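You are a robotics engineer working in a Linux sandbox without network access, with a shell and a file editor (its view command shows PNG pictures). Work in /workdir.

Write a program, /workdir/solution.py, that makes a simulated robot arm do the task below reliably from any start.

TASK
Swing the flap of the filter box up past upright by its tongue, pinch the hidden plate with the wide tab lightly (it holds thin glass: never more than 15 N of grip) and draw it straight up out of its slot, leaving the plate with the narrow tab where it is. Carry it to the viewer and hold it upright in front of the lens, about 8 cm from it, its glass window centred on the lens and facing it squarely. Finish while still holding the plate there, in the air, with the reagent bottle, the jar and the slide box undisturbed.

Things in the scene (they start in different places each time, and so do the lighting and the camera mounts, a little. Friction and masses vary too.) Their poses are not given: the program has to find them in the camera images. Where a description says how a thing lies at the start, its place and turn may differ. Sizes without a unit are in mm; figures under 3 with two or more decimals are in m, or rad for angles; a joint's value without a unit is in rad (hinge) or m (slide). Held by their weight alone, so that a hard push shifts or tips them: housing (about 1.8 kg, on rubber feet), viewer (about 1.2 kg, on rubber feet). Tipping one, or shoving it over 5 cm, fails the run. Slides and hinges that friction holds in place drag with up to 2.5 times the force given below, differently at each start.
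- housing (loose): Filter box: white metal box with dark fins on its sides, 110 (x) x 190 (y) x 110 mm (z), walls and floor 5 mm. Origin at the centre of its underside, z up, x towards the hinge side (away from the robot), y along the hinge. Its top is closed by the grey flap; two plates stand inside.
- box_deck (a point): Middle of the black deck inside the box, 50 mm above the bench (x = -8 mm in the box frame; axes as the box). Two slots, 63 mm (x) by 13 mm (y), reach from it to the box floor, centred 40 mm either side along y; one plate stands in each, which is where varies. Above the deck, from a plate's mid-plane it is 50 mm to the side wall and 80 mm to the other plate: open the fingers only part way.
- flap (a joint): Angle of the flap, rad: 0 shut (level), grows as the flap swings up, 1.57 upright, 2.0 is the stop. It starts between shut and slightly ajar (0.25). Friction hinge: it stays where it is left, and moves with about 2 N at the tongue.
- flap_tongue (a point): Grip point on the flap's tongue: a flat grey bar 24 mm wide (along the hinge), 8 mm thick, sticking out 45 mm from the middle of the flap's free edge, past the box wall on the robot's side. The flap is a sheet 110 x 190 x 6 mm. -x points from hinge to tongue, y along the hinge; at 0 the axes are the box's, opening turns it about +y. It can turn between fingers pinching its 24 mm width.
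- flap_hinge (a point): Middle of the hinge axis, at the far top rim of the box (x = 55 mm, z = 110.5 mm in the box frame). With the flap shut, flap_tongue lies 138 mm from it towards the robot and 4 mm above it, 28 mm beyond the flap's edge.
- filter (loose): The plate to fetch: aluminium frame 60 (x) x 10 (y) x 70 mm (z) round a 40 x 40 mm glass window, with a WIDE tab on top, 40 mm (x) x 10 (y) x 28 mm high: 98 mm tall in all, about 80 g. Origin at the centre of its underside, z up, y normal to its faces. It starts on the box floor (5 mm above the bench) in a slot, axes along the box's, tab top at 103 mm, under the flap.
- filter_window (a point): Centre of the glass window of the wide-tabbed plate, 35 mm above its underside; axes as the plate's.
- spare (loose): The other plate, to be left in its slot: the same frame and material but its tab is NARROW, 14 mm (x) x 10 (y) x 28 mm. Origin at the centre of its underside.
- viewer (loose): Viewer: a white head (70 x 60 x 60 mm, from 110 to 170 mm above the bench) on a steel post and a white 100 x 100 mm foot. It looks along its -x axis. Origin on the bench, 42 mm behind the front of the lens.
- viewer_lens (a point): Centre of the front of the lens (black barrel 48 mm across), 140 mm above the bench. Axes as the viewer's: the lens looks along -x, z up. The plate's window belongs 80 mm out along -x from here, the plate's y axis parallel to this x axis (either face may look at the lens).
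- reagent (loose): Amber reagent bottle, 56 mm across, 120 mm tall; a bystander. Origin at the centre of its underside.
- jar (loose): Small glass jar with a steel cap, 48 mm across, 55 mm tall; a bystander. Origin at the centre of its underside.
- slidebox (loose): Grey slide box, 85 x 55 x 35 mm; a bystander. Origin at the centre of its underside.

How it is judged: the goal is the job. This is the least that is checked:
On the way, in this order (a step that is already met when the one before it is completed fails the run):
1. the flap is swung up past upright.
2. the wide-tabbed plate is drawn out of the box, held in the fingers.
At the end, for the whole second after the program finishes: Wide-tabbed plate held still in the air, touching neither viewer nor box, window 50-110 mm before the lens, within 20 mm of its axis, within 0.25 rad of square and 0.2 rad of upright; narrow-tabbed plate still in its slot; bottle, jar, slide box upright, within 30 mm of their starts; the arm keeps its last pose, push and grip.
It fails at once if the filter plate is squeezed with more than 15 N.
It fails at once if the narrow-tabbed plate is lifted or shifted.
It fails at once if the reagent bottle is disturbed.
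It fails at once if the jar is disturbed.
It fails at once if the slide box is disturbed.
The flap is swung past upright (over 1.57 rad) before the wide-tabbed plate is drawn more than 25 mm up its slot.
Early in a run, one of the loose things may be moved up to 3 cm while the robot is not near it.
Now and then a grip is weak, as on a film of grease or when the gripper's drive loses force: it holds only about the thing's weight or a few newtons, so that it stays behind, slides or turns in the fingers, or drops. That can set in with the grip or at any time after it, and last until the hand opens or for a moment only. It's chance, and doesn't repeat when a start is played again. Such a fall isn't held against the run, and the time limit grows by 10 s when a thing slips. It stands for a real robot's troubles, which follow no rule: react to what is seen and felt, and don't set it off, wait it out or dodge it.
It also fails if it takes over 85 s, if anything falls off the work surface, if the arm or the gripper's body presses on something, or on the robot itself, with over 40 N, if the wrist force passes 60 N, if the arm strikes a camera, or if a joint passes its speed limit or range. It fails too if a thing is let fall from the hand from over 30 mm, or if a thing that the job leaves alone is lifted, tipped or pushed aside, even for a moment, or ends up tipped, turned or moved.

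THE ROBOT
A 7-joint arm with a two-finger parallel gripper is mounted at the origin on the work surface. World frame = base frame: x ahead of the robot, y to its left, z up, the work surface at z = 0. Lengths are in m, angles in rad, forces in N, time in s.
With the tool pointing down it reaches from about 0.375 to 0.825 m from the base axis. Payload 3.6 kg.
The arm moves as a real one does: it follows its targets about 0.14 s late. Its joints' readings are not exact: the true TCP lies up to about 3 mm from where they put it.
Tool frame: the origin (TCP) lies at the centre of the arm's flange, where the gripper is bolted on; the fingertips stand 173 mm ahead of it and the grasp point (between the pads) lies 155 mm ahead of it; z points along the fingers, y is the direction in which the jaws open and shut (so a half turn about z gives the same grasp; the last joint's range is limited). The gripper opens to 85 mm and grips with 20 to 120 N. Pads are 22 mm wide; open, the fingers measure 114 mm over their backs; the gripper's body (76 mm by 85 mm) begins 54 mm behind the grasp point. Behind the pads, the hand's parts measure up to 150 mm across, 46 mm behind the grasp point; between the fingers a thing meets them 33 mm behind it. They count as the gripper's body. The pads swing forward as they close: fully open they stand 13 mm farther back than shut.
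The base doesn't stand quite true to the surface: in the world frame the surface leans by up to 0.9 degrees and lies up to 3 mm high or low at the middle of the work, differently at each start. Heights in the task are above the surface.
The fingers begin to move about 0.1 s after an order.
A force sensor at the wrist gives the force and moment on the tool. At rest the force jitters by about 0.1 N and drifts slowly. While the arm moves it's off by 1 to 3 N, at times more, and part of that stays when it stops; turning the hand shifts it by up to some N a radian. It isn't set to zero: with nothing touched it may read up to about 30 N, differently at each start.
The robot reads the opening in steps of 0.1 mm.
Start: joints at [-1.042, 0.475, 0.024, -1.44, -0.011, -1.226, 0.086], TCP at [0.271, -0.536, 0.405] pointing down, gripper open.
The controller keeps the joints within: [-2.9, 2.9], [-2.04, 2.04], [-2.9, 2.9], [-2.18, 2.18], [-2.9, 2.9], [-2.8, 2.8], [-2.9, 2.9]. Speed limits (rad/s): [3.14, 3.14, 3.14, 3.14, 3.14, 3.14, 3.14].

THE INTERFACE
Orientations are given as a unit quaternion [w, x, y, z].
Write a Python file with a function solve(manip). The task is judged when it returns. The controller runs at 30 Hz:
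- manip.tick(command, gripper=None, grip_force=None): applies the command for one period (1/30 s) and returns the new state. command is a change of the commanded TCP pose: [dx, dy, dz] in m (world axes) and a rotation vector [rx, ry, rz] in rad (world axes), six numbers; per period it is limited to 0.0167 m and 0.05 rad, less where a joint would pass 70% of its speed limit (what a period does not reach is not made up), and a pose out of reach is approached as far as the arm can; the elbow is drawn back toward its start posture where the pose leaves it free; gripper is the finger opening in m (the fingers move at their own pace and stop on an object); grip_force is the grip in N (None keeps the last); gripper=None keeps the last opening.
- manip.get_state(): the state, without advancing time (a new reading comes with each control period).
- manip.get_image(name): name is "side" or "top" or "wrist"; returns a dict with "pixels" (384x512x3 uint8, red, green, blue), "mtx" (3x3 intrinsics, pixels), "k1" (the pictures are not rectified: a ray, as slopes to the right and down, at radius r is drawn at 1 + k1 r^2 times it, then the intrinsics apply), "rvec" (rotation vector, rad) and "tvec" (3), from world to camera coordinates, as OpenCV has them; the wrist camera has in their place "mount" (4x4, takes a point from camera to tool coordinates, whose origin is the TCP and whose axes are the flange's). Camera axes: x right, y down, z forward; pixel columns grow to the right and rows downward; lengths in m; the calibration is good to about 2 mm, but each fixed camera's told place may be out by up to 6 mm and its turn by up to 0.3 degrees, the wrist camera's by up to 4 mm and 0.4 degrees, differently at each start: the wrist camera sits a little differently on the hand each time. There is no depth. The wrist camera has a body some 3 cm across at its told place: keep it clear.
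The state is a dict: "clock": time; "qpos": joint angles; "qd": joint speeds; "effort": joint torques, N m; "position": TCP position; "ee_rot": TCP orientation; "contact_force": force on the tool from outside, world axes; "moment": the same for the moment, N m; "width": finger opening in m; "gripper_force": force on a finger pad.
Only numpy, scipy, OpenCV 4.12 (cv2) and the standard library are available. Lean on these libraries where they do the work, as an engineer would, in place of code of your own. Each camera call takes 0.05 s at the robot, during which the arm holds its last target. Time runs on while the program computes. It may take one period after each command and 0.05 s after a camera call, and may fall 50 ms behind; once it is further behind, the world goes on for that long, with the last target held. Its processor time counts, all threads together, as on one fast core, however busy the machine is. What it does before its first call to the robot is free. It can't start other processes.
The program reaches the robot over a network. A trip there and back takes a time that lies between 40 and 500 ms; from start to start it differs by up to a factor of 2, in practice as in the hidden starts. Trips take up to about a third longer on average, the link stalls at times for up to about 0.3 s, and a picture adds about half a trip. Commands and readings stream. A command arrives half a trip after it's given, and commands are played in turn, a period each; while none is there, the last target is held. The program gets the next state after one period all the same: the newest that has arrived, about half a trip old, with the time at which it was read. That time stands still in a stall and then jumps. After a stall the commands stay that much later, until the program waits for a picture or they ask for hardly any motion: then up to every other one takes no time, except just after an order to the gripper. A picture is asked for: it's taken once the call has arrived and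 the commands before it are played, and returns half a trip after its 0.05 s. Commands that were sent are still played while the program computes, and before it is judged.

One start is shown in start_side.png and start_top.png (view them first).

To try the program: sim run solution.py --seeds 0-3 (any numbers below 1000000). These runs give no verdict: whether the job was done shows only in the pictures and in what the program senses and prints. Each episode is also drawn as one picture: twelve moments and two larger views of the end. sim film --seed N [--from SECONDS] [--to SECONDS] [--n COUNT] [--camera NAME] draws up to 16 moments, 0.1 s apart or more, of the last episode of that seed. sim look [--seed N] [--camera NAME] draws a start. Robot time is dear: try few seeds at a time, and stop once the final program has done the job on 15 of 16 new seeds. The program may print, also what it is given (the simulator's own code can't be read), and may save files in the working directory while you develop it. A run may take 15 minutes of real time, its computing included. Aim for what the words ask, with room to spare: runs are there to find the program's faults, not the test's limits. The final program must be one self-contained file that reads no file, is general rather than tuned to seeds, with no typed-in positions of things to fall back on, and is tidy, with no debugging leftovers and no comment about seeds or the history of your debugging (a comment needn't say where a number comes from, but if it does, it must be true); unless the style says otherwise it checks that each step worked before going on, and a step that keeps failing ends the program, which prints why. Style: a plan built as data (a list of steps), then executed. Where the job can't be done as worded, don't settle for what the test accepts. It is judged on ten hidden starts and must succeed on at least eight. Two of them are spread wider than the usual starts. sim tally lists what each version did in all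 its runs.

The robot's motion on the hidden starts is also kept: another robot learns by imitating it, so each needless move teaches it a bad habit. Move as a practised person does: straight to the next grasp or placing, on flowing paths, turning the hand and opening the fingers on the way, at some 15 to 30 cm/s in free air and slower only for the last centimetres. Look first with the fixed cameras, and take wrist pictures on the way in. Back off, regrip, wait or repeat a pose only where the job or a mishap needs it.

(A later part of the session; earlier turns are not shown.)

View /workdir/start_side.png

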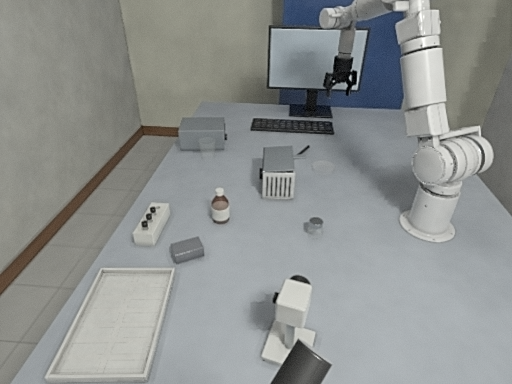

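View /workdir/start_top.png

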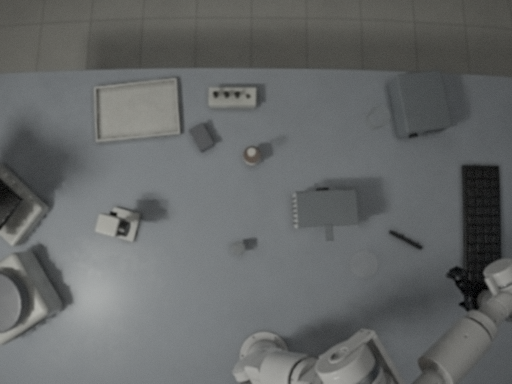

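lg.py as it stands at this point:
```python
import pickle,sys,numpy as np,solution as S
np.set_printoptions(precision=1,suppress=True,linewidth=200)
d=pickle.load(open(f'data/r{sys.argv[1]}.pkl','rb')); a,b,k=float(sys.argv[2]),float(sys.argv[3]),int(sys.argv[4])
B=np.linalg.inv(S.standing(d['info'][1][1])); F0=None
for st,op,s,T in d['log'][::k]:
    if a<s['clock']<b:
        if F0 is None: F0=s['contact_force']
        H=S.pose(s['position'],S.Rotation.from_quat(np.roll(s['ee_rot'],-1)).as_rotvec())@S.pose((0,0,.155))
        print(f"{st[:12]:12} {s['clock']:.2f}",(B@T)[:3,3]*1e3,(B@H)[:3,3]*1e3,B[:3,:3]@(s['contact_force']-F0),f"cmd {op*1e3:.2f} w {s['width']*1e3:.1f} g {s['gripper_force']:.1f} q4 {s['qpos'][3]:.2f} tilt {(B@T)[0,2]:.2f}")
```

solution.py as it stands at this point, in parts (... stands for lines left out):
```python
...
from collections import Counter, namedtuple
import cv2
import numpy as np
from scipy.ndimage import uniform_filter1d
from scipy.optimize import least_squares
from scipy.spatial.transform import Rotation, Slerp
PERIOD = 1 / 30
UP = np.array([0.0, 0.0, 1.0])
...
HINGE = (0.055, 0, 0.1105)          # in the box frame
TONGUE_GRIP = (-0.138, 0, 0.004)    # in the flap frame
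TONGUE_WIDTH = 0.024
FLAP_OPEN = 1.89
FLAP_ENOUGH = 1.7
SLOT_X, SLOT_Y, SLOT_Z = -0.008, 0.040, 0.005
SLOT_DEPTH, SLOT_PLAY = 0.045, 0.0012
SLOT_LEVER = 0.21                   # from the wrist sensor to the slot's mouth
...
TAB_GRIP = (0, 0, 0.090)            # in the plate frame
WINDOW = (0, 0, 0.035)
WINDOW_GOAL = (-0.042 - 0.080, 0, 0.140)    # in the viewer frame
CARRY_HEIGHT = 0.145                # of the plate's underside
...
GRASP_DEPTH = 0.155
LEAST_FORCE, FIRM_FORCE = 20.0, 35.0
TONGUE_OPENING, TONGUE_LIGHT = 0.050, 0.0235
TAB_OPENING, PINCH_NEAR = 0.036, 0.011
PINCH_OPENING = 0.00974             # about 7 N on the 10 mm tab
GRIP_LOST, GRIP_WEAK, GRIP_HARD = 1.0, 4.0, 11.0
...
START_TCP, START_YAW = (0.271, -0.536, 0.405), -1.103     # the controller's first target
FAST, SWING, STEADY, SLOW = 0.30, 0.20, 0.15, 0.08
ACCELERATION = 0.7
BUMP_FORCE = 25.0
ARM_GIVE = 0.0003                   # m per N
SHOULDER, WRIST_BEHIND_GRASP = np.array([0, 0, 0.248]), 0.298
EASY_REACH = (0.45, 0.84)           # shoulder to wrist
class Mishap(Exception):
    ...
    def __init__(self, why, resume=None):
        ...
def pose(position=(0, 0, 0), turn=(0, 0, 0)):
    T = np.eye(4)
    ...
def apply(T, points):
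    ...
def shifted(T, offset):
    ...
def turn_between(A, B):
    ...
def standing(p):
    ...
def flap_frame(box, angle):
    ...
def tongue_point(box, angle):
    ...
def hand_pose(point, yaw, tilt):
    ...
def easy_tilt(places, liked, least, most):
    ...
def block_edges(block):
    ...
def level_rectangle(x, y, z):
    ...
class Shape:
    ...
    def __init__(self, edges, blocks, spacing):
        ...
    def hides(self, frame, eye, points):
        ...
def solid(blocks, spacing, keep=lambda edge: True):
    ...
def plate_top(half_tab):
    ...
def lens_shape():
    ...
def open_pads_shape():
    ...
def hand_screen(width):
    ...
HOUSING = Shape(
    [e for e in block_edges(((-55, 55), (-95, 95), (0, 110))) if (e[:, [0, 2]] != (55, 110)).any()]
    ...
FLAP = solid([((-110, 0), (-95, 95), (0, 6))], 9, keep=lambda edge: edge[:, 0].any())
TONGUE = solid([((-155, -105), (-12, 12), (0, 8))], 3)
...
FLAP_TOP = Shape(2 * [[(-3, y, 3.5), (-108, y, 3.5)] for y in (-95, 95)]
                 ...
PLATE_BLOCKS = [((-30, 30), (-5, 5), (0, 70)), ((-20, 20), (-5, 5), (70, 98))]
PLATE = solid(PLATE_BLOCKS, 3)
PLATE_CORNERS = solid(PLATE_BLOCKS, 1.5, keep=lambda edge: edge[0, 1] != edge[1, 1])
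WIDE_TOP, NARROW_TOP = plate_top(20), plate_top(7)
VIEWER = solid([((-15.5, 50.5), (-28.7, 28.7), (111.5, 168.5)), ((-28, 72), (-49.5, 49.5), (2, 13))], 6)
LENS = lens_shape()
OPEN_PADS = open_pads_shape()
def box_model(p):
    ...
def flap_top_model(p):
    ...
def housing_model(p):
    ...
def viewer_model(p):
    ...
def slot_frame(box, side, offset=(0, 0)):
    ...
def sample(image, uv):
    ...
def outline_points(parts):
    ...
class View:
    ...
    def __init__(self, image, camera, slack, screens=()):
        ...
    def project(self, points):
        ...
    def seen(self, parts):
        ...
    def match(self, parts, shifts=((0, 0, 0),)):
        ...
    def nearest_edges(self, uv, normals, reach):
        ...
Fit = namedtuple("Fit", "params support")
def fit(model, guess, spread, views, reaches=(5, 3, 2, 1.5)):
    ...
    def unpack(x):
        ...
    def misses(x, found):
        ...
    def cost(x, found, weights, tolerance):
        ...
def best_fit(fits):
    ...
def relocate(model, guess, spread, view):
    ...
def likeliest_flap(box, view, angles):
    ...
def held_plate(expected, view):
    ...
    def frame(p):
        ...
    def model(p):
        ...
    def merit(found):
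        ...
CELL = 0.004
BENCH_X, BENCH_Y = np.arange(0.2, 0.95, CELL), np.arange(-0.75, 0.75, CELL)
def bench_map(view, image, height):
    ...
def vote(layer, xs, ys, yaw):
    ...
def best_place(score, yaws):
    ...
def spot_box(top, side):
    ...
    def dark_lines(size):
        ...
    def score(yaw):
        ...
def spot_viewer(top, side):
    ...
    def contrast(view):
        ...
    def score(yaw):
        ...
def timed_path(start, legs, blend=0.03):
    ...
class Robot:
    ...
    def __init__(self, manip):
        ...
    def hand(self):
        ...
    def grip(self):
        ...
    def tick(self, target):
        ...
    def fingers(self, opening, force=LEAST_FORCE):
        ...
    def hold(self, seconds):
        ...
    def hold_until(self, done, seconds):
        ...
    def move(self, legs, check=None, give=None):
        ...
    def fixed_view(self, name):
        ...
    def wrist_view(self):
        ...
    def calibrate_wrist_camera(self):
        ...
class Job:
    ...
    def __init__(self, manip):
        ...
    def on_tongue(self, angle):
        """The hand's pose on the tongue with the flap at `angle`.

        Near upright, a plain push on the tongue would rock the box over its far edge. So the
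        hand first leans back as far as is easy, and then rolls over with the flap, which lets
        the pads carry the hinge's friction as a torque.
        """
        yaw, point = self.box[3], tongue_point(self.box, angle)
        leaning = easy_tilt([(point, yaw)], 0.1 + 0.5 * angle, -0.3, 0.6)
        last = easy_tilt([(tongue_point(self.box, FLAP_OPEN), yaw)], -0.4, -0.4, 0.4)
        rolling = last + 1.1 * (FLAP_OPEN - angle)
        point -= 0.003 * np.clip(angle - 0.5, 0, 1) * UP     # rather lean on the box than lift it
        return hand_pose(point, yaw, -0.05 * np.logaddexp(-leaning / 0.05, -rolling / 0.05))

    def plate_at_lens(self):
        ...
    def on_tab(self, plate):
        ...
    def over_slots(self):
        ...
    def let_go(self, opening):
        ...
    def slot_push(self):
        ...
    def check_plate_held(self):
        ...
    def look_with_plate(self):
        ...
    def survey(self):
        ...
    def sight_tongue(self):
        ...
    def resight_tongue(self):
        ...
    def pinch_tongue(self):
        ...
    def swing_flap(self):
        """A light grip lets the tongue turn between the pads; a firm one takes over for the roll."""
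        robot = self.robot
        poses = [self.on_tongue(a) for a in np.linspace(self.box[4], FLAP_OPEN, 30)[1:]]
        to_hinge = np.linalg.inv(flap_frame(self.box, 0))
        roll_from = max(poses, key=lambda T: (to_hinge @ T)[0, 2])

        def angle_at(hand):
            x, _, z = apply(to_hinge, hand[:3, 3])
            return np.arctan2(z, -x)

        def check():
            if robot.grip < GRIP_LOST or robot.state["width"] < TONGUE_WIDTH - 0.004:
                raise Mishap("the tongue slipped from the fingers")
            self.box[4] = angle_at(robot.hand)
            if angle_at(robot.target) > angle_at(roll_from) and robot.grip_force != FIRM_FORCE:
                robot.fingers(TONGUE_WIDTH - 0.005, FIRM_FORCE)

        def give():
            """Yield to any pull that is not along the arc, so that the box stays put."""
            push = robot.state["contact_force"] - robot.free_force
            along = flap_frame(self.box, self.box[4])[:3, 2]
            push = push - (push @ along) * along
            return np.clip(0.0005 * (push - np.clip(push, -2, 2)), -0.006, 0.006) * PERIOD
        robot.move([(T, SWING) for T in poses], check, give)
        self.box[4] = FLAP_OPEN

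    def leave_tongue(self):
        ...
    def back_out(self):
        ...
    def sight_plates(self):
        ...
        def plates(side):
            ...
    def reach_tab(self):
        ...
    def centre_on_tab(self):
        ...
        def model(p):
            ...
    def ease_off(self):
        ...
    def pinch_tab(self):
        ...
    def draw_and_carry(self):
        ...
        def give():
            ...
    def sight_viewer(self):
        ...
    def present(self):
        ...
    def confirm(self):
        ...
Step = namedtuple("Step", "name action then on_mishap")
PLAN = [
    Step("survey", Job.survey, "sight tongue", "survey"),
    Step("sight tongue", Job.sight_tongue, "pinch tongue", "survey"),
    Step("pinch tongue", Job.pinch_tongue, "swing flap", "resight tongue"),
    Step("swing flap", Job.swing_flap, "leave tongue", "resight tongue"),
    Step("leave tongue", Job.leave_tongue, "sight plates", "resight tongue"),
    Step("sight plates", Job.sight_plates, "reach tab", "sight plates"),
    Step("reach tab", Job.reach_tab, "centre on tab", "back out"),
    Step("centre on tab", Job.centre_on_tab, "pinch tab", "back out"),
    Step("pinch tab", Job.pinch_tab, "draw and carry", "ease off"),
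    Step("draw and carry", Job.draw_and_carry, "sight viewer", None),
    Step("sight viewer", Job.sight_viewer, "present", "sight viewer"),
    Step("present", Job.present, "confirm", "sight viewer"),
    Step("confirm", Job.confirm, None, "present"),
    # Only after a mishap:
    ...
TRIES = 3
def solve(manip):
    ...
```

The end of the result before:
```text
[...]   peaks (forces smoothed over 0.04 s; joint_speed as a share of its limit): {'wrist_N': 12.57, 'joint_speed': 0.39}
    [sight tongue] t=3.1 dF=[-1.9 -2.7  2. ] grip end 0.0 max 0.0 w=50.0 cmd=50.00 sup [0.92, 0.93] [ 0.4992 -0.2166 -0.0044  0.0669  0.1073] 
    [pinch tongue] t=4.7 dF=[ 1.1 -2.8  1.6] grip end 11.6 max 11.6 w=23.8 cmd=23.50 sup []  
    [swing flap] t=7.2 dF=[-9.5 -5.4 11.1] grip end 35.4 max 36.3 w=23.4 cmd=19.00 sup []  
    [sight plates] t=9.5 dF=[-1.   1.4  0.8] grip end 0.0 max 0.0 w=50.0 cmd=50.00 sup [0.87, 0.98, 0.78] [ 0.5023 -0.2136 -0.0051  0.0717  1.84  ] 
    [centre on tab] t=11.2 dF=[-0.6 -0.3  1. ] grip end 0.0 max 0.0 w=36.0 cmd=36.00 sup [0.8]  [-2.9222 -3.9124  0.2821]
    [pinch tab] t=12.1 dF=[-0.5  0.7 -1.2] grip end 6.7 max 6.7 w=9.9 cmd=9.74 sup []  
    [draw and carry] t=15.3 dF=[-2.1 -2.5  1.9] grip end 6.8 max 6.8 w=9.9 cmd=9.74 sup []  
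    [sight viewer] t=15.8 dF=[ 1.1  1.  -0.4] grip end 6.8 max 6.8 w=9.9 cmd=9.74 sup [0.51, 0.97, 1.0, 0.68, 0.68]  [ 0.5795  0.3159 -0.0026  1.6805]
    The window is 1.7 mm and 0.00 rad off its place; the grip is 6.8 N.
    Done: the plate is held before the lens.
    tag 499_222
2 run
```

```bash
cd /workdir; python3 lg.py 637_156 5.5 8.8 3; python3 lg.py 453_314 4.9 8.1 4; sim film --seed 15 --from 5.8 --to 8.9 --n 16 --camera wrist
```

View /workdir/pics/part_3_15.png

```text
pinch tongue 5.53 [-78.6  -0.  145.5] [-79.    0.2 145.7] [0. 0. 0.] cmd 23.50 w 44.1 g 0.0 q4 -1.84 tilt 0.21
pinch tongue 5.62 [-78.6  -0.  145.5] [-79.6   0.1 145.1] [-0.1 -0.  -0.2] cmd 23.50 w 30.5 g 0.0 q4 -1.84 tilt 0.21
swing flap   5.73 [-78.6  -0.  145.5] [-80.   -0.8 144.7] [ 0.9 -0.   1.5] cmd 23.50 w 23.8 g 12.4 q4 -1.84 tilt 0.21
swing flap   5.83 [-78.   -0.  147.3] [-80.   -0.8 144.7] [ 1.2 -1.2  1.4] cmd 23.50 w 23.8 g 12.5 q4 -1.84 tilt 0.22
swing flap   5.92 [-75.4  -0.  154.9] [-79.9  -0.8 144.7] [-1.2 -1.6  2.4] cmd 23.50 w 23.8 g 12.6 q4 -1.84 tilt 0.25
swing flap   6.03 [-69.7  -0.  168.9] [-79.9  -0.8 144.7] [-2.4 -1.2  1.9] cmd 23.50 w 23.8 g 12.6 q4 -1.83 tilt 0.30
swing flap   6.13 [-60.1  -0.  186. ] [-79.8  -0.8 144.8] [-2.4 -1.  -2.5] cmd 23.50 w 23.8 g 12.5 q4 -1.83 tilt 0.37
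swing flap   6.23 [-47.8  -0.  201.6] [-77.4  -0.3 148.5] [-3.8 -1.2 -3. ] cmd 23.50 w 23.8 g 12.5 q4 -1.84 tilt 0.43
swing flap   6.32 [-33.3  -0.1 215.2] [-73.7  -0.4 157.3] [-5.  -0.3 -2.6] cmd 23.50 w 23.8 g 12.8 q4 -1.85 tilt 0.50
swing flap   6.40 [-17.   -0.1 226.6] [-67.8  -0.6 169.6] [-3.2 -2.3 -3.3] cmd 23.50 w 23.8 g 13.2 q4 -1.86 tilt 0.56
swing flap   6.53 [  0.8  -0.1 235.3] [-53.8  -0.9 190.9] [-5.8 -1.2 -2.4] cmd 19.00 w 23.8 g 14.4 q4 -1.88 tilt 0.56
swing flap   6.57 [ 16.4  -0.1 240.7] [-49.6  -0.9 196. ] [-6.5 -0.6 -1.8] cmd 19.00 w 23.8 g 14.4 q4 -1.88 tilt 0.54
swing flap   6.57 [ 27.1  -0.1 243.2] [-49.6  -0.9 196. ] [-6.5 -0.6 -1.8] cmd 19.00 w 23.8 g 14.4 q4 -1.88 tilt 0.49
swing flap   6.82 [ 35.8  -0.1 244.5] [-16.6  -1.2 225.1] [-4.  -0.2 -5.1] cmd 19.00 w 23.5 g 35.2 q4 -1.88 tilt 0.44
swing flap   6.93 [ 43.9  -0.1 245.2] [ -9.9  -1.3 229.3] [-2.9 -0.7 -7.1] cmd 19.00 w 23.5 g 34.9 q4 -1.87 tilt 0.38
swing flap   7.03 [ 51.9  -0.1 245.4] [ -6.8  -1.3 231.2] [-4.6 -2.6 -8.5] cmd 19.00 w 23.5 g 34.9 q4 -1.86 tilt 0.32
swing flap   7.12 [ 60.   -0.2 245.2] [  2.9  -1.  235.7] [-4.4 -1.8 -6.1] cmd 19.00 w 23.5 g 35.0 q4 -1.82 tilt 0.26
swing flap   7.22 [ 67.9  -0.2 244.5] [ 15.7  -0.  239.8] [-3.1 -1.3 -6.6] cmd 19.00 w 23.5 g 34.8 q4 -1.76 tilt 0.20
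swing flap   7.33 [ 75.8  -0.2 243.4] [ 27.2   1.  242.1] [-2.7 -0.5 -8.3] cmd 19.00 w 23.5 g 34.6 q4 -1.68 tilt 0.13
swing flap   7.42 [ 83.7  -0.2 241.7] [ 35.9   1.5 243.7] [-3.2 -1.1 -6. ] cmd 19.00 w 23.5 g 34.9 q4 -1.60 tilt 0.07
swing flap   7.53 [ 91.3  -0.2 239.6] [ 45.3   1.5 245.3] [-5.7 -1.  -1.2] cmd 19.00 w 23.5 g 35.3 q4 -1.51 tilt 0.01
swing flap   7.62 [ 97.4  -0.2 237.8] [ 53.1   1.4 246.2] [-5.1 -2.4 -0.4] cmd 19.00 w 23.5 g 35.6 q4 -1.43 tilt -0.04
swing flap   7.71 [100.8  -0.2 236.7] [ 60.2   1.4 246.6] [-5.  -2.1  1.2] cmd 19.00 w 23.5 g 35.8 q4 -1.35 tilt -0.07
swing flap   7.83 [101.8  -0.3 236.4] [ 70.7   1.3 246.5] [-4.9 -2.   4.4] cmd 19.00 w 23.5 g 36.1 q4 -1.23 tilt -0.08
leave tongue 7.93 [101.8  -0.3 236.4] [ 78.9   1.2 245.9] [-4.8 -1.9  5.7] cmd 50.00 w 23.5 g 36.3 q4 -1.12 tilt -0.08
leave tongue 8.02 [101.8  -0.3 236.4] [ 85.6   1.2 245. ] [-5.3 -1.   7.8] cmd 50.00 w 23.5 g 36.6 q4 -1.03 tilt -0.08
leave tongue 8.12 [101.8  -0.3 236.4] [ 93.5   1.1 243.5] [-4.3 -0.1 10.5] cmd 50.00 w 23.5 g 36.9 q4 -0.92 tilt -0.08
leave tongue 8.22 [100.6  -0.3 237.9] [ 99.8   1.  241.9] [-2.1 -0.1 13.6] cmd 50.00 w 23.5 g 37.2 q4 -0.82 tilt -0.08
leave tongue 8.30 [ 95.4  -0.3 244.1] [102.3   1.  241.2] [-1.9  0.  14. ] cmd 50.00 w 23.5 g 37.3 q4 -0.77 tilt -0.08
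leave tongue 8.43 [ 86.4  -0.3 254.9] [103.8   0.9 240.5] [-0.6 -0.8  1.5] cmd 50.00 w 24.8 g 0.0 q4 -0.74 tilt -0.08
leave tongue 8.53 [ 76.6  -0.3 262.2] [103.9   1.8 237.5] [-0.  -0.2  0.1] cmd 50.00 w 39.1 g 0.0 q4 -0.73 tilt -0.08
leave tongue 8.62 [ 65.8  -0.2 262.5] [103.    3.2 237. ] [-0.3  0.   0.6] cmd 50.00 w 49.7 g 0.0 q4 -0.73 tilt -0.06
leave tongue 8.72 [ 51.7  -0.2 257.6] [102.2   4.2 236.9] [0.1 0.2 0.5] cmd 50.00 w 50.0 g 0.0 q4 -0.73 tilt -0.03
pinch tongue 4.92 [-80.2   0.  138.3] [-81.2   0.  138. ] [0. 0. 0.] cmd 23.50 w 24.2 g 1.5 q4 -2.08 tilt 0.19
swing flap   5.06 [-80.   0. 139.] [-81.3  -0.1 137.7] [0.8 2.7 1.7] cmd 23.50 w 23.8 g 12.1 q4 -2.08 tilt 0.19
swing flap   5.20 [-77.6   0.  147.9] [-81.4  -0.1 137.5] [0.8 2.7 0.4] cmd 23.50 w 23.8 g 12.1 q4 -2.08 tilt 0.22
swing flap   5.33 [-70.1   0.  168. ] [-81.3  -0.1 137.6] [ 1.4  2.  -2.5] cmd 23.50 w 23.8 g 12.0 q4 -2.08 tilt 0.27
swing flap   5.47 [-56.6   0.  190.8] [-81.1  -0.2 138.9] [ 2.4  2.6 -4.8] cmd 23.50 w 23.8 g 12.0 q4 -2.08 tilt 0.35
swing flap   5.60 [-38.8   0.  210.5] [-77.9  -0.3 151.4] [-0.5  4.3 -3.8] cmd 23.50 w 23.8 g 12.3 q4 -2.08 tilt 0.43
swing flap   5.72 [-18.4   0.  225.7] [-71.1  -0.5 169. ] [-0.4  1.4 -3.1] cmd 23.50 w 23.8 g 12.8 q4 -2.08 tilt 0.50
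swing flap   5.87 [ -4.    0.  233.4] [-57.1  -1.  192.5] [-5.   3.1 -1.3] cmd 19.00 w 23.8 g 14.1 q4 -2.07 tilt 0.45
swing flap   6.00 [  6.2  -0.  237.5] [-38.9  -1.3 210.8] [-5.6  4.1 -0.2] cmd 19.00 w 23.8 g 14.7 q4 -2.07 tilt 0.37
swing flap   6.13 [ 16.2   0.  240.8] [-20.8  -1.6 225.4] [-6.4  4.  -1.6] cmd 19.00 w 23.4 g 35.1 q4 -2.03 tilt 0.29
swing flap   6.27 [ 26.4   0.  243.1] [ -7.5  -1.7 233.1] [-5.5  2.6 -1.8] cmd 19.00 w 23.4 g 35.3 q4 -1.96 tilt 0.21
swing flap   6.39 [ 36.8   0.  244.7] [  2.7  -1.8 237.4] [-6.1  4.2 -2. ] cmd 19.00 w 23.4 g 35.3 q4 -1.88 tilt 0.13
swing flap   6.53 [ 47.3   0.  245.4] [ 14.3  -1.9 241.6] [-3.9  4.4  1.8] cmd 19.00 w 23.4 g 35.7 q4 -1.79 tilt 0.04
swing flap   6.64 [ 57.9   0.  245.6] [ 23.3  -1.9 244.2] [-5.8  3.4  3.4] cmd 19.00 w 23.4 g 35.9 q4 -1.72 tilt -0.04
swing flap   6.79 [ 68.4   0.  245.1] [ 35.9  -1.9 246.9] [-4.2  5.   7.6] cmd 19.00 w 23.4 g 36.4 q4 -1.61 tilt -0.12
swing flap   6.93 [ 78.8   0.  244.1] [ 47.5  -2.  248.6] [-4.1  4.6 12.2] cmd 19.00 w 23.4 g 36.8 q4 -1.51 tilt -0.21
swing flap   7.04 [ 89.1   0.  242.5] [ 56.3  -2.  249.3] [-4.4  5.1 13.4] cmd 19.00 w 23.4 g 37.1 q4 -1.42 tilt -0.29
swing flap   7.20 [ 97.6   0.  240.8] [ 68.5  -2.  249.2] [-4.1  4.2 14.5] cmd 19.00 w 23.4 g 37.3 q4 -1.30 tilt -0.36
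swing flap   7.33 [101.6   0.  240.2] [ 78.6  -2.1 247.9] [-4.4  4.5 10.6] cmd 19.00 w 23.4 g 36.9 q4 -1.19 tilt -0.39
leave tongue 7.47 [102.    0.  240.5] [ 88.7  -2.  245.7] [-2.2  3.6 10.1] cmd 50.00 w 23.4 g 36.7 q4 -1.08 tilt -0.39
leave tongue 7.60 [102.    0.  240.5] [ 96.   -2.  243.7] [-0.9  3.3  9.1] cmd 50.00 w 23.4 g 36.5 q4 -1.00 tilt -0.39
leave tongue 7.73 [101.9   0.  240.7] [ 98.8  -2.  242.8] [-1.5  3.   4.5] cmd 50.00 w 23.4 g 36.1 q4 -0.96 tilt -0.39
leave tongue 7.87 [ 97.9   0.  245.5] [101.2  -1.8 241.5] [-0.1  3.7 -0.1] cmd 50.00 w 36.7 g 0.0 q4 -0.95 tilt -0.39
leave tongue 7.99 [ 86.5   0.  259.2] [101.7   0.4 241.1] [-0.1  3.8  0. ] cmd 50.00 w 50.0 g 0.0 q4 -0.95 tilt -0.39
picture: /workdir/pics/part_3_15.png
```

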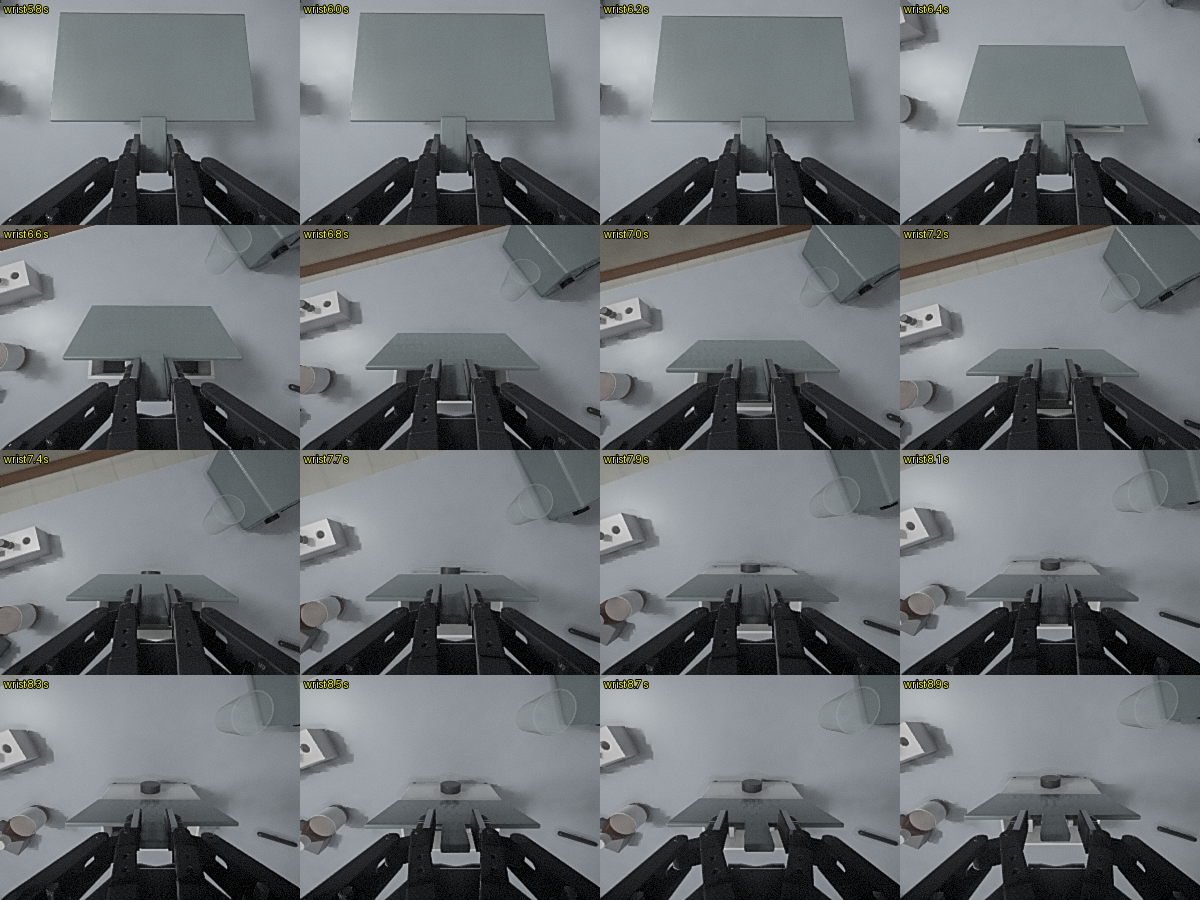

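```bash
cd /workdir; cat > t15.py <<'E'
import pickle,sys,numpy as np,solution as S
np.set_printoptions(precision=1,suppress=True,linewidth=200)
for t in sys.argv[1:]:
    d=pickle.load(open(f'data/r{t}.pkl','rb')); B=np.linalg.inv(S.standing(d['info'][1][1])); s0=[l for l in d['log'] if l[0]=='pinch tongue'][-8][2]; print(t)
    L=[l for l in d['log'] if l[0]=='swing flap']; i=d['log'].index(L[0]) if 0 else [k for k,l in enumerate(d['log']) if l[0]=='swing flap'][0]
    for st,op,s,T in d['log'][i+12:i+len(L)+20:5]:
        H=B@S.pose(s['position'],S.Rotation.from_quat(np.roll(s['ee_rot'],-1)).as_rotvec())@S.pose((0,0,.155))
        F=B[:3,:3]@(s['contact_force']-s0['contact_force']); M=B[:3,:3]@(s['moment']-s0['moment'])-np.cross(H[:3,2]*.155,F)
        r=H[:3,3]-S.HINGE; th=np.arctan2(r[2],-r[0])-.029; tilt=np.arcsin(H[0,2])
        print(f"  th {th:.2f} tilt {tilt:.2f} sum {th+tilt:.3f} r {np.hypot(r[0],r[2])*1e3:.1f} F",F,f"pad torque {-M[1]:.2f} hinge {-(M+np.cross(r,F))[1]:.2f} tip {-(M+np.cross(r+(0,0,.11),F))[1]:.2f}")
E
python3 t15.py 637_156 453_314 499_222 479_259
```

```text
637_156
  th 0.22 tilt 0.21 sum 0.431 r 139.1 F [-2.6 -0.9 -2.8] pad torque 0.02 hinge 0.49 tip 0.78
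  th 0.30 tilt 0.26 sum 0.561 r 137.1 F [-4.8 -0.2 -2.9] pad torque -0.26 hinge 0.34 tip 0.87
  th 0.51 tilt 0.36 sum 0.873 r 135.8 F [-3.6 -2.1 -4. ] pad torque -0.45 hinge 0.27 tip 0.67
  th 0.66 tilt 0.43 sum 1.089 r 135.1 F [-6.7 -0.5 -2.1] pad torque -0.25 hinge 0.55 tip 1.28
  th 0.66 tilt 0.43 sum 1.089 r 135.1 F [-6.7 -0.5 -2.1] pad torque -0.25 hinge 0.55 tip 1.28
  th 1.05 tilt 0.59 sum 1.637 r 135.4 F [-3.2 -0.6 -7.5] pad torque -0.88 hinge -0.02 tip 0.32
  th 1.15 tilt 0.59 sum 1.734 r 135.6 F [-4.5 -1.7 -6.4] pad torque -0.86 hinge 0.04 tip 0.53
  th 1.30 tilt 0.52 sum 1.824 r 134.7 F [-4.1 -1.9 -6.9] pad torque -0.80 hinge -0.04 tip 0.42
  th 1.42 tilt 0.43 sum 1.847 r 134.8 F [-4.2 -1.3 -4.2] pad torque -0.66 hinge -0.02 tip 0.44
  th 1.53 tilt 0.32 sum 1.851 r 135.7 F [-5.2 -2.3 -0.7] pad torque -0.53 hinge 0.18 tip 0.75
  th 1.63 tilt 0.22 sum 1.851 r 136.7 F [-4.8 -2.4  2.9] pad torque -0.46 hinge 0.22 tip 0.75
  th 1.73 tilt 0.12 sum 1.847 r 137.6 F [-5.1 -1.4  5.4] pad torque -0.33 hinge 0.50 tip 1.06
  th 1.82 tilt 0.02 sum 1.844 r 138.4 F [-4.4 -0.  10.2] pad torque -0.28 hinge 0.70 tip 1.19
  th 1.89 tilt -0.04 sum 1.841 r 139.0 F [-2. -0. 14.] pad torque -0.31 hinge 0.61 tip 0.82
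  th 1.91 tilt -0.06 sum 1.841 r 138.1 F [-0.6 -0.7  0.6] pad torque 0.27 hinge 0.39 tip 0.46
453_314
  th 0.17 tilt 0.19 sum 0.359 r 139.0 F [ 0.6 -1.9 -3.1] pad torque 0.10 hinge 0.51 tip 0.44
  th 0.22 tilt 0.22 sum 0.440 r 139.0 F [-1.1 -0.6 -4.9] pad torque -0.00 hinge 0.70 tip 0.82
  th 0.41 tilt 0.29 sum 0.692 r 139.1 F [-1.  -2.5 -3.9] pad torque -0.29 hinge 0.26 tip 0.36
  th 0.65 tilt 0.40 sum 1.042 r 138.7 F [-6.   0.6 -1.1] pad torque -0.39 hinge 0.25 tip 0.91
  th 0.87 tilt 0.48 sum 1.359 r 137.0 F [-8.4  3.6  0.4] pad torque -0.20 hinge 0.67 tip 1.59
  th 1.05 tilt 0.45 sum 1.497 r 137.7 F [-6.2 -0.2 -3. ] pad torque -0.67 hinge 0.28 tip 0.96
  th 1.15 tilt 0.36 sum 1.511 r 137.3 F [-6.6  0.3 -2.7] pad torque -0.46 hinge 0.52 tip 1.25
  th 1.26 tilt 0.25 sum 1.515 r 137.3 F [-5.3  0.6  1.3] pad torque -0.41 hinge 0.24 tip 0.83
  th 1.37 tilt 0.15 sum 1.517 r 137.6 F [-4.5  0.1  5.5] pad torque -0.28 hinge 0.21 tip 0.71
  th 1.47 tilt 0.05 sum 1.516 r 138.2 F [-5.2  0.3 10.2] pad torque -0.04 hinge 0.57 tip 1.15
  th 1.55 tilt -0.04 sum 1.510 r 138.8 F [-4.9  1.1 12.7] pad torque -0.12 hinge 0.58 tip 1.12
  th 1.66 tilt -0.17 sum 1.493 r 139.5 F [-4.6  0.  13.7] pad torque -0.47 hinge 0.39 tip 0.90
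  th 1.74 tilt -0.25 sum 1.482 r 139.4 F [-4.7  0.3 10.1] pad torque -0.33 hinge 0.58 tip 1.09
  th 1.83 tilt -0.35 sum 1.475 r 139.4 F [-1.6 -0.5  8.8] pad torque -0.28 hinge 0.28 tip 0.46
  th 1.86 tilt -0.39 sum 1.470 r 139.4 F [-2.  -1.   3.8] pad torque -0.04 hinge 0.39 tip 0.61
  th 1.88 tilt -0.39 sum 1.488 r 138.8 F [-0.8 -0.7 -0.9] pad torque 0.35 hinge 0.41 tip 0.49
  th 1.89 tilt -0.40 sum 1.491 r 138.7 F [-0.7  0.2 -0.5] pad torque 0.37 hinge 0.43 tip 0.50
499_222
  th 0.12 tilt 0.16 sum 0.280 r 138.9 F [ 2.2 -1.7 -4.7] pad torque -0.18 hinge 0.42 tip 0.18
  th 0.27 tilt 0.24 sum 0.504 r 138.3 F [ 0.1 -2.9 -3.7] pad torque -0.22 hinge 0.27 tip 0.26
  th 0.48 tilt 0.35 sum 0.834 r 137.9 F [ 0.6 -2.2 -5.3] pad torque -0.29 hinge 0.30 tip 0.23
  th 0.69 tilt 0.46 sum 1.154 r 137.8 F [-5.  -2.6  0.1] pad torque -0.58 hinge -0.14 tip 0.41
  th 0.90 tilt 0.51 sum 1.411 r 136.9 F [-4.9 -0.4 -3.1] pad torque -0.92 hinge -0.13 tip 0.41
  th 1.04 tilt 0.45 sum 1.490 r 137.1 F [-6.9 -0.4 -0.4] pad torque -0.87 hinge -0.01 tip 0.75
  th 1.15 tilt 0.34 sum 1.493 r 136.7 F [-7.1 -0.6  1.9] pad torque -0.75 hinge 0.05 tip 0.83
  th 1.26 tilt 0.24 sum 1.493 r 136.6 F [-6.9  0.9  5. ] pad torque -0.55 hinge 0.16 tip 0.93
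  th 1.34 tilt 0.15 sum 1.492 r 136.7 F [-6.5  0.4  8.7] pad torque -0.53 hinge 0.10 tip 0.81
  th 1.44 tilt 0.04 sum 1.483 r 137.0 F [-5.9  3.1 10. ] pad torque -0.52 hinge 0.15 tip 0.80
  th 1.55 tilt -0.07 sum 1.480 r 137.1 F [-4.   0.   6.8] pad torque -0.20 hinge 0.36 tip 0.80
  th 1.65 tilt -0.17 sum 1.476 r 137.2 F [-1.1 -2.3  3.3] pad torque -0.06 hinge 0.14 tip 0.27
  th 1.75 tilt -0.28 sum 1.475 r 137.3 F [-1.5 -3.3  2.1] pad torque 0.15 hinge 0.41 tip 0.57
  th 1.83 tilt -0.35 sum 1.476 r 137.2 F [-0.6 -2.9  5.2] pad torque 0.14 hinge 0.42 tip 0.49
  th 1.87 tilt -0.39 sum 1.475 r 137.3 F [ 0.1 -3.4  4.3] pad torque 0.20 hinge 0.38 tip 0.37
  th 1.89 tilt -0.40 sum 1.486 r 137.2 F [ 0.  -0.3  0.3] pad torque 0.38 hinge 0.39 tip 0.39
  th 1.90 tilt -0.40 sum 1.500 r 138.0 F [-0.1 -0.5  0.1] pad torque 0.40 hinge 0.42 tip 0.42
479_259
  th 0.15 tilt 0.18 sum 0.338 r 138.5 F [ 2.4 -5.  -3.2] pad torque -0.06 hinge 0.32 tip 0.06
  th 0.21 tilt 0.22 sum 0.422 r 138.8 F [ 1.6 -3.7 -4. ] pad torque -0.23 hinge 0.26 tip 0.08
  th 0.41 tilt 0.32 sum 0.726 r 138.4 F [-0.9 -0.8 -5.3] pad torque -0.08 hinge 0.64 tip 0.74
  th 0.62 tilt 0.43 sum 1.057 r 138.2 F [-5.   1.3 -3.2] pad torque -0.39 hinge 0.38 tip 0.93
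  th 0.82 tilt 0.52 sum 1.333 r 136.5 F [-5.   5.1 -1.6] pad torque -0.54 hinge 0.11 tip 0.66
  th 0.99 tilt 0.48 sum 1.463 r 136.5 F [-5.2  1.6 -2.2] pad torque -1.04 hinge -0.28 tip 0.29
  th 1.10 tilt 0.38 sum 1.477 r 136.0 F [-5.3  1.8 -1.4] pad torque -0.80 hinge -0.07 tip 0.51
  th 1.21 tilt 0.27 sum 1.478 r 135.4 F [-5.2  3.8  1.6] pad torque -0.39 hinge 0.21 tip 0.78
  th 1.31 tilt 0.18 sum 1.484 r 135.2 F [-5.6  3.6  5. ] pad torque -0.14 hinge 0.45 tip 1.06
  th 1.40 tilt 0.08 sum 1.484 r 135.3 F [-5.   4.8  9.4] pad torque -0.05 hinge 0.44 tip 0.98
  th 1.52 tilt -0.04 sum 1.484 r 135.7 F [-4.9  3.4 13. ] pad torque -0.06 hinge 0.57 tip 1.11
  th 1.61 tilt -0.14 sum 1.472 r 136.0 F [-5.1  4.2 12.6] pad torque -0.22 hinge 0.59 tip 1.16
  th 1.71 tilt -0.25 sum 1.462 r 135.9 F [-4.6  4.1  8.9] pad torque -0.10 hinge 0.71 tip 1.22
  th 1.80 tilt -0.35 sum 1.459 r 135.9 F [-3.1  1.4  6. ] pad torque 0.04 hinge 0.66 tip 0.99
  th 1.85 tilt -0.40 sum 1.458 r 135.9 F [-2.9  0.7  3.4] pad torque 0.05 hinge 0.56 tip 0.88
  th 1.89 tilt -0.40 sum 1.495 r 136.9 F [-0.1  0.1  0.5] pad torque 0.40 hinge 0.44 tip 0.45
  th 1.90 tilt -0.40 sum 1.500 r 138.2 F [-0.6  0.2  0.5] pad torque 0.45 hinge 0.55 tip 0.61
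```

```bash
cd /workdir; python3 - <<'E'
s=open('solution.py').read()
def rep(a,b):
    global s
    assert s.count(a)==1,a
    s=s.replace(a,b)
rep("last + 1.1 * (","last + 1.35 * (")
rep("0.1 + 0.5 * angle, -0.3, 0.6)","0.1 + 0.5 * angle, -0.3, 0.65)")
rep("        roll_from = max(poses, key=lambda T: (to_hinge @ T)[0, 2])\n","")
rep("            return np.arctan2(z, -x)\n","            return np.arctan2(z, -x)\n        firm_from = angle_at(max(poses, key=lambda T: angle_at(T) + np.arcsin((to_hinge @ T)[0, 2])))\n")
rep("angle_at(roll_from)","firm_from")
rep("0.003 * np.clip(angle - 0.5","0.002 * np.clip(angle - 0.5")
open('solution.py','w').write(s)
E
F="grep -e seed -e peaks -e sight.tongue -e sight.plates -e swing -e Done -e tag"; sim run dev.py --seeds 14-15 | $F;  sim run dev.py --seeds 1-2 | $F; python3 t15.py 637_156 453_314 632_195 479_259 | cut -c1-70
```

```text
seed 14: ran (20.87 s, 0.56 s of it while the program computed)
  peaks (forces smoothed over 0.04 s; joint_speed as a share of its limit): {'wrist_N': 10.63, 'joint_speed': 0.39}
    [sight tongue] t=3.6 dF=[-1.8  2.2 -1.7] grip end 0.0 max 0.0 w=50.0 cmd=50.00 sup [0.88, 0.87] [ 0.478  -0.2613  0.0021  0.2545  0.1514] 
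    [swing flap] t=7.8 dF=[-8.6 -5.4 -8.3] grip end 34.4 max 35.9 w=23.5 cmd=19.00 sup []  
    [sight plates] t=10.1 dF=[-2.3 -0.9  0.5] grip end 0.0 max 0.0 w=50.0 cmd=50.00 sup [0.98, 0.68, 0.94] [ 0.4779 -0.2621  0.0002  0.2599  1.86  ] 
    Done: the plate is held before the lens.
    tag 479_259
seed 15: ran (20.61 s, 0.53 s of it while the program computed)
  peaks (forces smoothed over 0.04 s; joint_speed as a share of its limit): {'wrist_N': 6.86, 'joint_speed': 0.44}
    [sight tongue] t=4.0 dF=[-2.5 -3.  -1.4] grip end 0.0 max 0.0 w=50.0 cmd=50.00 sup [0.93, 0.93] [ 0.6426 -0.1633 -0.0063 -0.3166  0.2264] 
    [swing flap] t=7.8 dF=[-8.5 -4.8 -4.6] grip end 34.5 max 34.6 w=23.5 cmd=19.00 sup []  
    [sight plates] t=10.2 dF=[-1.8  0.8 -1. ] grip end 0.0 max 0.0 w=50.0 cmd=50.00 sup [0.99, 0.67, 1.0] [ 0.6426 -0.1618 -0.0064 -0.3175  1.9   ] 
    Done: the plate is held before the lens.
    tag 637_156
seed 14 drawn, picture: /workdir/pics/film_41_14.png
seed 15 drawn, picture: /workdir/pics/film_41_15.png
seed 1: ran (19.42 s, 0.57 s of it while the program computed)
  peaks (forces smoothed over 0.04 s; joint_speed as a share of its limit): {'wrist_N': 7.66, 'joint_speed': 0.38}
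    [sight tongue] t=3.5 dF=[3.1 5.6 2.5] grip end 0.0 max 0.0 w=50.0 cmd=50.00 sup [0.92, 0.93] [ 0.6313 -0.2045 -0.0025  0.3159  0.2078] 
    [swing flap] t=7.4 dF=[-8.9  3.6 -5.8] grip end 34.5 max 34.7 w=23.5 cmd=19.00 sup []  
    [sight plates] t=9.5 dF=[ 0.8 -1.8  0.8] grip end 0.0 max 0.0 w=50.0 cmd=50.00 sup [0.96, 0.99, 0.72] [ 0.636  -0.2027 -0.0028  0.3328  1.83  ] 
    Done: the plate is held before the lens.
    tag 632_195
seed 2: ran (20.48 s, 0.55 s of it while the program computed)
  peaks (forces smoothed over 0.04 s; joint_speed as a share of its limit): {'wrist_N': 11.65, 'joint_speed': 0.41}
    [sight tongue] t=3.3 dF=[-2.3  2.6 -1.5] grip end 0.0 max 0.0 w=50.0 cmd=50.00 sup [0.94, 0.94] [ 0.4442 -0.3168 -0.007  -0.2809  0.1754] 
    [swing flap] t=7.5 dF=[-7.1  6.9 10.2] grip end 34.5 max 35.7 w=23.4 cmd=19.00 sup []  
    [sight plates] t=9.8 dF=[-1.2  0.7  2.1] grip end 0.0 max 0.0 w=50.0 cmd=50.00 sup [0.95, 0.93, 0.75] [ 0.4447 -0.3176 -0.0062 -0.2843  1.84  ] 
    Done: the plate is held before the lens.
    tag 453_314
seed 1 drawn, picture: /workdir/pics/film_43_1.png
seed 2 drawn, picture: /workdir/pics/film_43_2.png
637_156
  th 0.22 tilt 0.21 sum 0.430 r 139.2 F [-1.5 -0.5 -2.9] pad torque 0.
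  th 0.30 tilt 0.26 sum 0.560 r 137.1 F [-4.1  0.7 -2.7] pad torque -0
  th 0.46 tilt 0.34 sum 0.804 r 136.0 F [-3.6 -2.6 -3.5] pad torque -0
  th 0.72 tilt 0.46 sum 1.180 r 134.9 F [-6.6 -0.4 -2.1] pad torque -0
  th 0.72 tilt 0.46 sum 1.180 r 134.9 F [-6.6 -0.4 -2.1] pad torque -0
  th 1.14 tilt 0.64 sum 1.781 r 136.3 F [-3.5 -0.7 -1.9] pad torque -0
  th 1.21 tilt 0.64 sum 1.855 r 136.6 F [-6.  -2.3  0.2] pad torque -0
  th 1.36 tilt 0.59 sum 1.951 r 137.0 F [-5.4 -1.2  4.1] pad torque -0
  th 1.46 tilt 0.49 sum 1.955 r 136.9 F [-4.7 -1.   2.2] pad torque -0
  th 1.56 tilt 0.37 sum 1.933 r 136.9 F [-2.5 -2.4 -0.4] pad torque -0
  th 1.64 tilt 0.27 sum 1.912 r 136.8 F [-0.2 -2.3 -2.4] pad torque 0.
  th 1.73 tilt 0.15 sum 1.883 r 136.6 F [ 0.7 -3.6 -3.3] pad torque 0.
  th 1.82 tilt 0.05 sum 1.870 r 136.5 F [-0.5 -2.5 -3. ] pad torque 0.
  th 1.89 tilt -0.04 sum 1.853 r 136.4 F [ 0.9 -1.8 -1.1] pad torque 0
  th 1.91 tilt -0.07 sum 1.838 r 136.3 F [ 1.9 -1.7 -3.3] pad torque 0
453_314
  th 0.17 tilt 0.19 sum 0.361 r 139.0 F [ 0.9 -2.  -2.8] pad torque 0.
  th 0.24 tilt 0.22 sum 0.460 r 139.0 F [-1.3  0.3 -4.2] pad torque -0
  th 0.41 tilt 0.29 sum 0.693 r 139.1 F [-0.9 -2.3 -3.2] pad torque -0
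  th 0.65 tilt 0.40 sum 1.044 r 138.8 F [-5.5  0.5 -0.3] pad torque -0
  th 0.89 tilt 0.51 sum 1.396 r 136.7 F [-7.3  0.1  1.6] pad torque -0
  th 1.10 tilt 0.54 sum 1.640 r 137.9 F [-6.1  0.8  1.6] pad torque -0
  th 1.21 tilt 0.46 sum 1.669 r 137.9 F [-6.5 -0.3  0.1] pad torque -0
  th 1.31 tilt 0.35 sum 1.660 r 138.5 F [-4.9  0.6  4.9] pad torque -0
  th 1.40 tilt 0.24 sum 1.644 r 139.2 F [-4.3  0.7  9.2] pad torque -0
  th 1.49 tilt 0.13 sum 1.622 r 139.7 F [-3.   0.   9.2] pad torque 0.
  th 1.58 tilt 0.03 sum 1.612 r 139.7 F [ 0.6 -0.9  4.5] pad torque 0.
  th 1.67 tilt -0.09 sum 1.581 r 139.6 F [ 1.2 -1.8  1.3] pad torque 0
  th 1.73 tilt -0.18 sum 1.556 r 139.6 F [ 0.9 -1.2 -0.5] pad torque 0
  th 1.82 tilt -0.30 sum 1.525 r 139.5 F [ 2.2 -1.   1.5] pad torque 0
  th 1.88 tilt -0.37 sum 1.508 r 139.3 F [ 2.8 -1.6  2.8] pad torque 0
  th 1.88 tilt -0.39 sum 1.486 r 138.9 F [-1.1 -0.4 -0.1] pad torque 0
  th 1.88 tilt -0.40 sum 1.486 r 137.9 F [-0.3  0.1  0.3] pad torque 0
632_195
  th 0.20 tilt 0.21 sum 0.407 r 137.9 F [-1.1 -0.6 -3.3] pad torque -0
  th 0.33 tilt 0.27 sum 0.601 r 136.4 F [-4.1  4.3 -2.9] pad torque -0
  th 0.55 tilt 0.38 sum 0.934 r 135.6 F [-5.   5.4 -2.4] pad torque -0
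  th 0.77 tilt 0.49 sum 1.266 r 135.1 F [-6.2  2.9  0.8] pad torque -0
  th 0.99 tilt 0.60 sum 1.588 r 134.5 F [-8.   4.1 -0.6] pad torque -0
  th 1.21 tilt 0.61 sum 1.818 r 136.3 F [-6.1  4.5  1.9] pad torque -0
  th 1.34 tilt 0.51 sum 1.859 r 136.6 F [-6.6  3.4  2.2] pad torque -0
  th 1.43 tilt 0.42 sum 1.853 r 137.2 F [-7.5  1.6  5.5] pad torque -0
  th 1.54 tilt 0.30 sum 1.836 r 137.9 F [-3.   1.5  3.5] pad torque -0
  th 1.63 tilt 0.19 sum 1.826 r 138.3 F [ 0.1 -1.3  1.2] pad torque 0.
  th 1.73 tilt 0.08 sum 1.813 r 138.7 F [ 1.6 -0.5  0.4] pad torque 0.
  th 1.81 tilt -0.03 sum 1.789 r 139.0 F [ 3.1 -1.9  1.4] pad torque 0
  th 1.88 tilt -0.11 sum 1.774 r 139.3 F [ 4.3 -4.1  3.7] pad torque 0
  th 1.90 tilt -0.14 sum 1.762 r 139.3 F [ 4.7 -3.1  3.4] pad torque 0
  th 1.89 tilt -0.16 sum 1.736 r 136.9 F [ 0.9 -0.1 -1. ] pad torque 0
  th 1.89 tilt -0.16 sum 1.731 r 137.0 F [ 0.9  0.5 -1. ] pad torque 0
479_259
  th 0.15 tilt 0.18 sum 0.332 r 138.5 F [ 2.4 -4.7 -3.7] pad torque -0
  th 0.20 tilt 0.22 sum 0.416 r 138.7 F [ 1.2 -4.8 -5.7] pad torque -0
  th 0.40 tilt 0.32 sum 0.722 r 138.2 F [ 0.1 -1.2 -5. ] pad torque -0
  th 0.62 tilt 0.43 sum 1.053 r 138.1 F [ 0.   1.5 -5.7] pad torque -0
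  th 0.85 tilt 0.55 sum 1.402 r 135.8 F [-6.2  3.6 -2. ] pad torque -0
  th 1.05 tilt 0.57 sum 1.613 r 135.4 F [-3.4  2.5 -1.8] pad torque -0
  th 1.15 tilt 0.49 sum 1.638 r 135.8 F [-4.3  2.1 -1.5] pad torque -0
  th 1.25 tilt 0.38 sum 1.627 r 135.8 F [-5.2  4.3  1.5] pad torque -0
  th 1.34 tilt 0.27 sum 1.616 r 136.1 F [-5.6  5.   7.1] pad torque -0
  th 1.44 tilt 0.16 sum 1.601 r 136.2 F [-2.3  1.9  7.3] pad torque -0
  th 1.55 tilt 0.05 sum 1.596 r 136.0 F [-1.   2.6  6. ] pad torque 0.
  th 1.64 tilt -0.06 sum 1.576 r 135.9 F [ 1.  -0.7  0.9] pad torque 0
  th 1.72 tilt -0.17 sum 1.547 r 135.8 F [ 1.5 -0.  -1.7] pad torque 0
  th 1.80 tilt -0.28 sum 1.521 r 135.7 F [ 1.3 -0.4 -1.5] pad torque 0
  th 1.87 tilt -0.36 sum 1.506 r 135.6 F [ 3.1 -2.9 -1.3] pad torque 0
  th 1.89 tilt -0.39 sum 1.495 r 135.6 F [ 1.9 -1.4 -2.5] pad torque 0
  th 1.88 tilt -0.40 sum 1.481 r 136.5 F [0.1 0.6 0.2] pad torque 0.34
```

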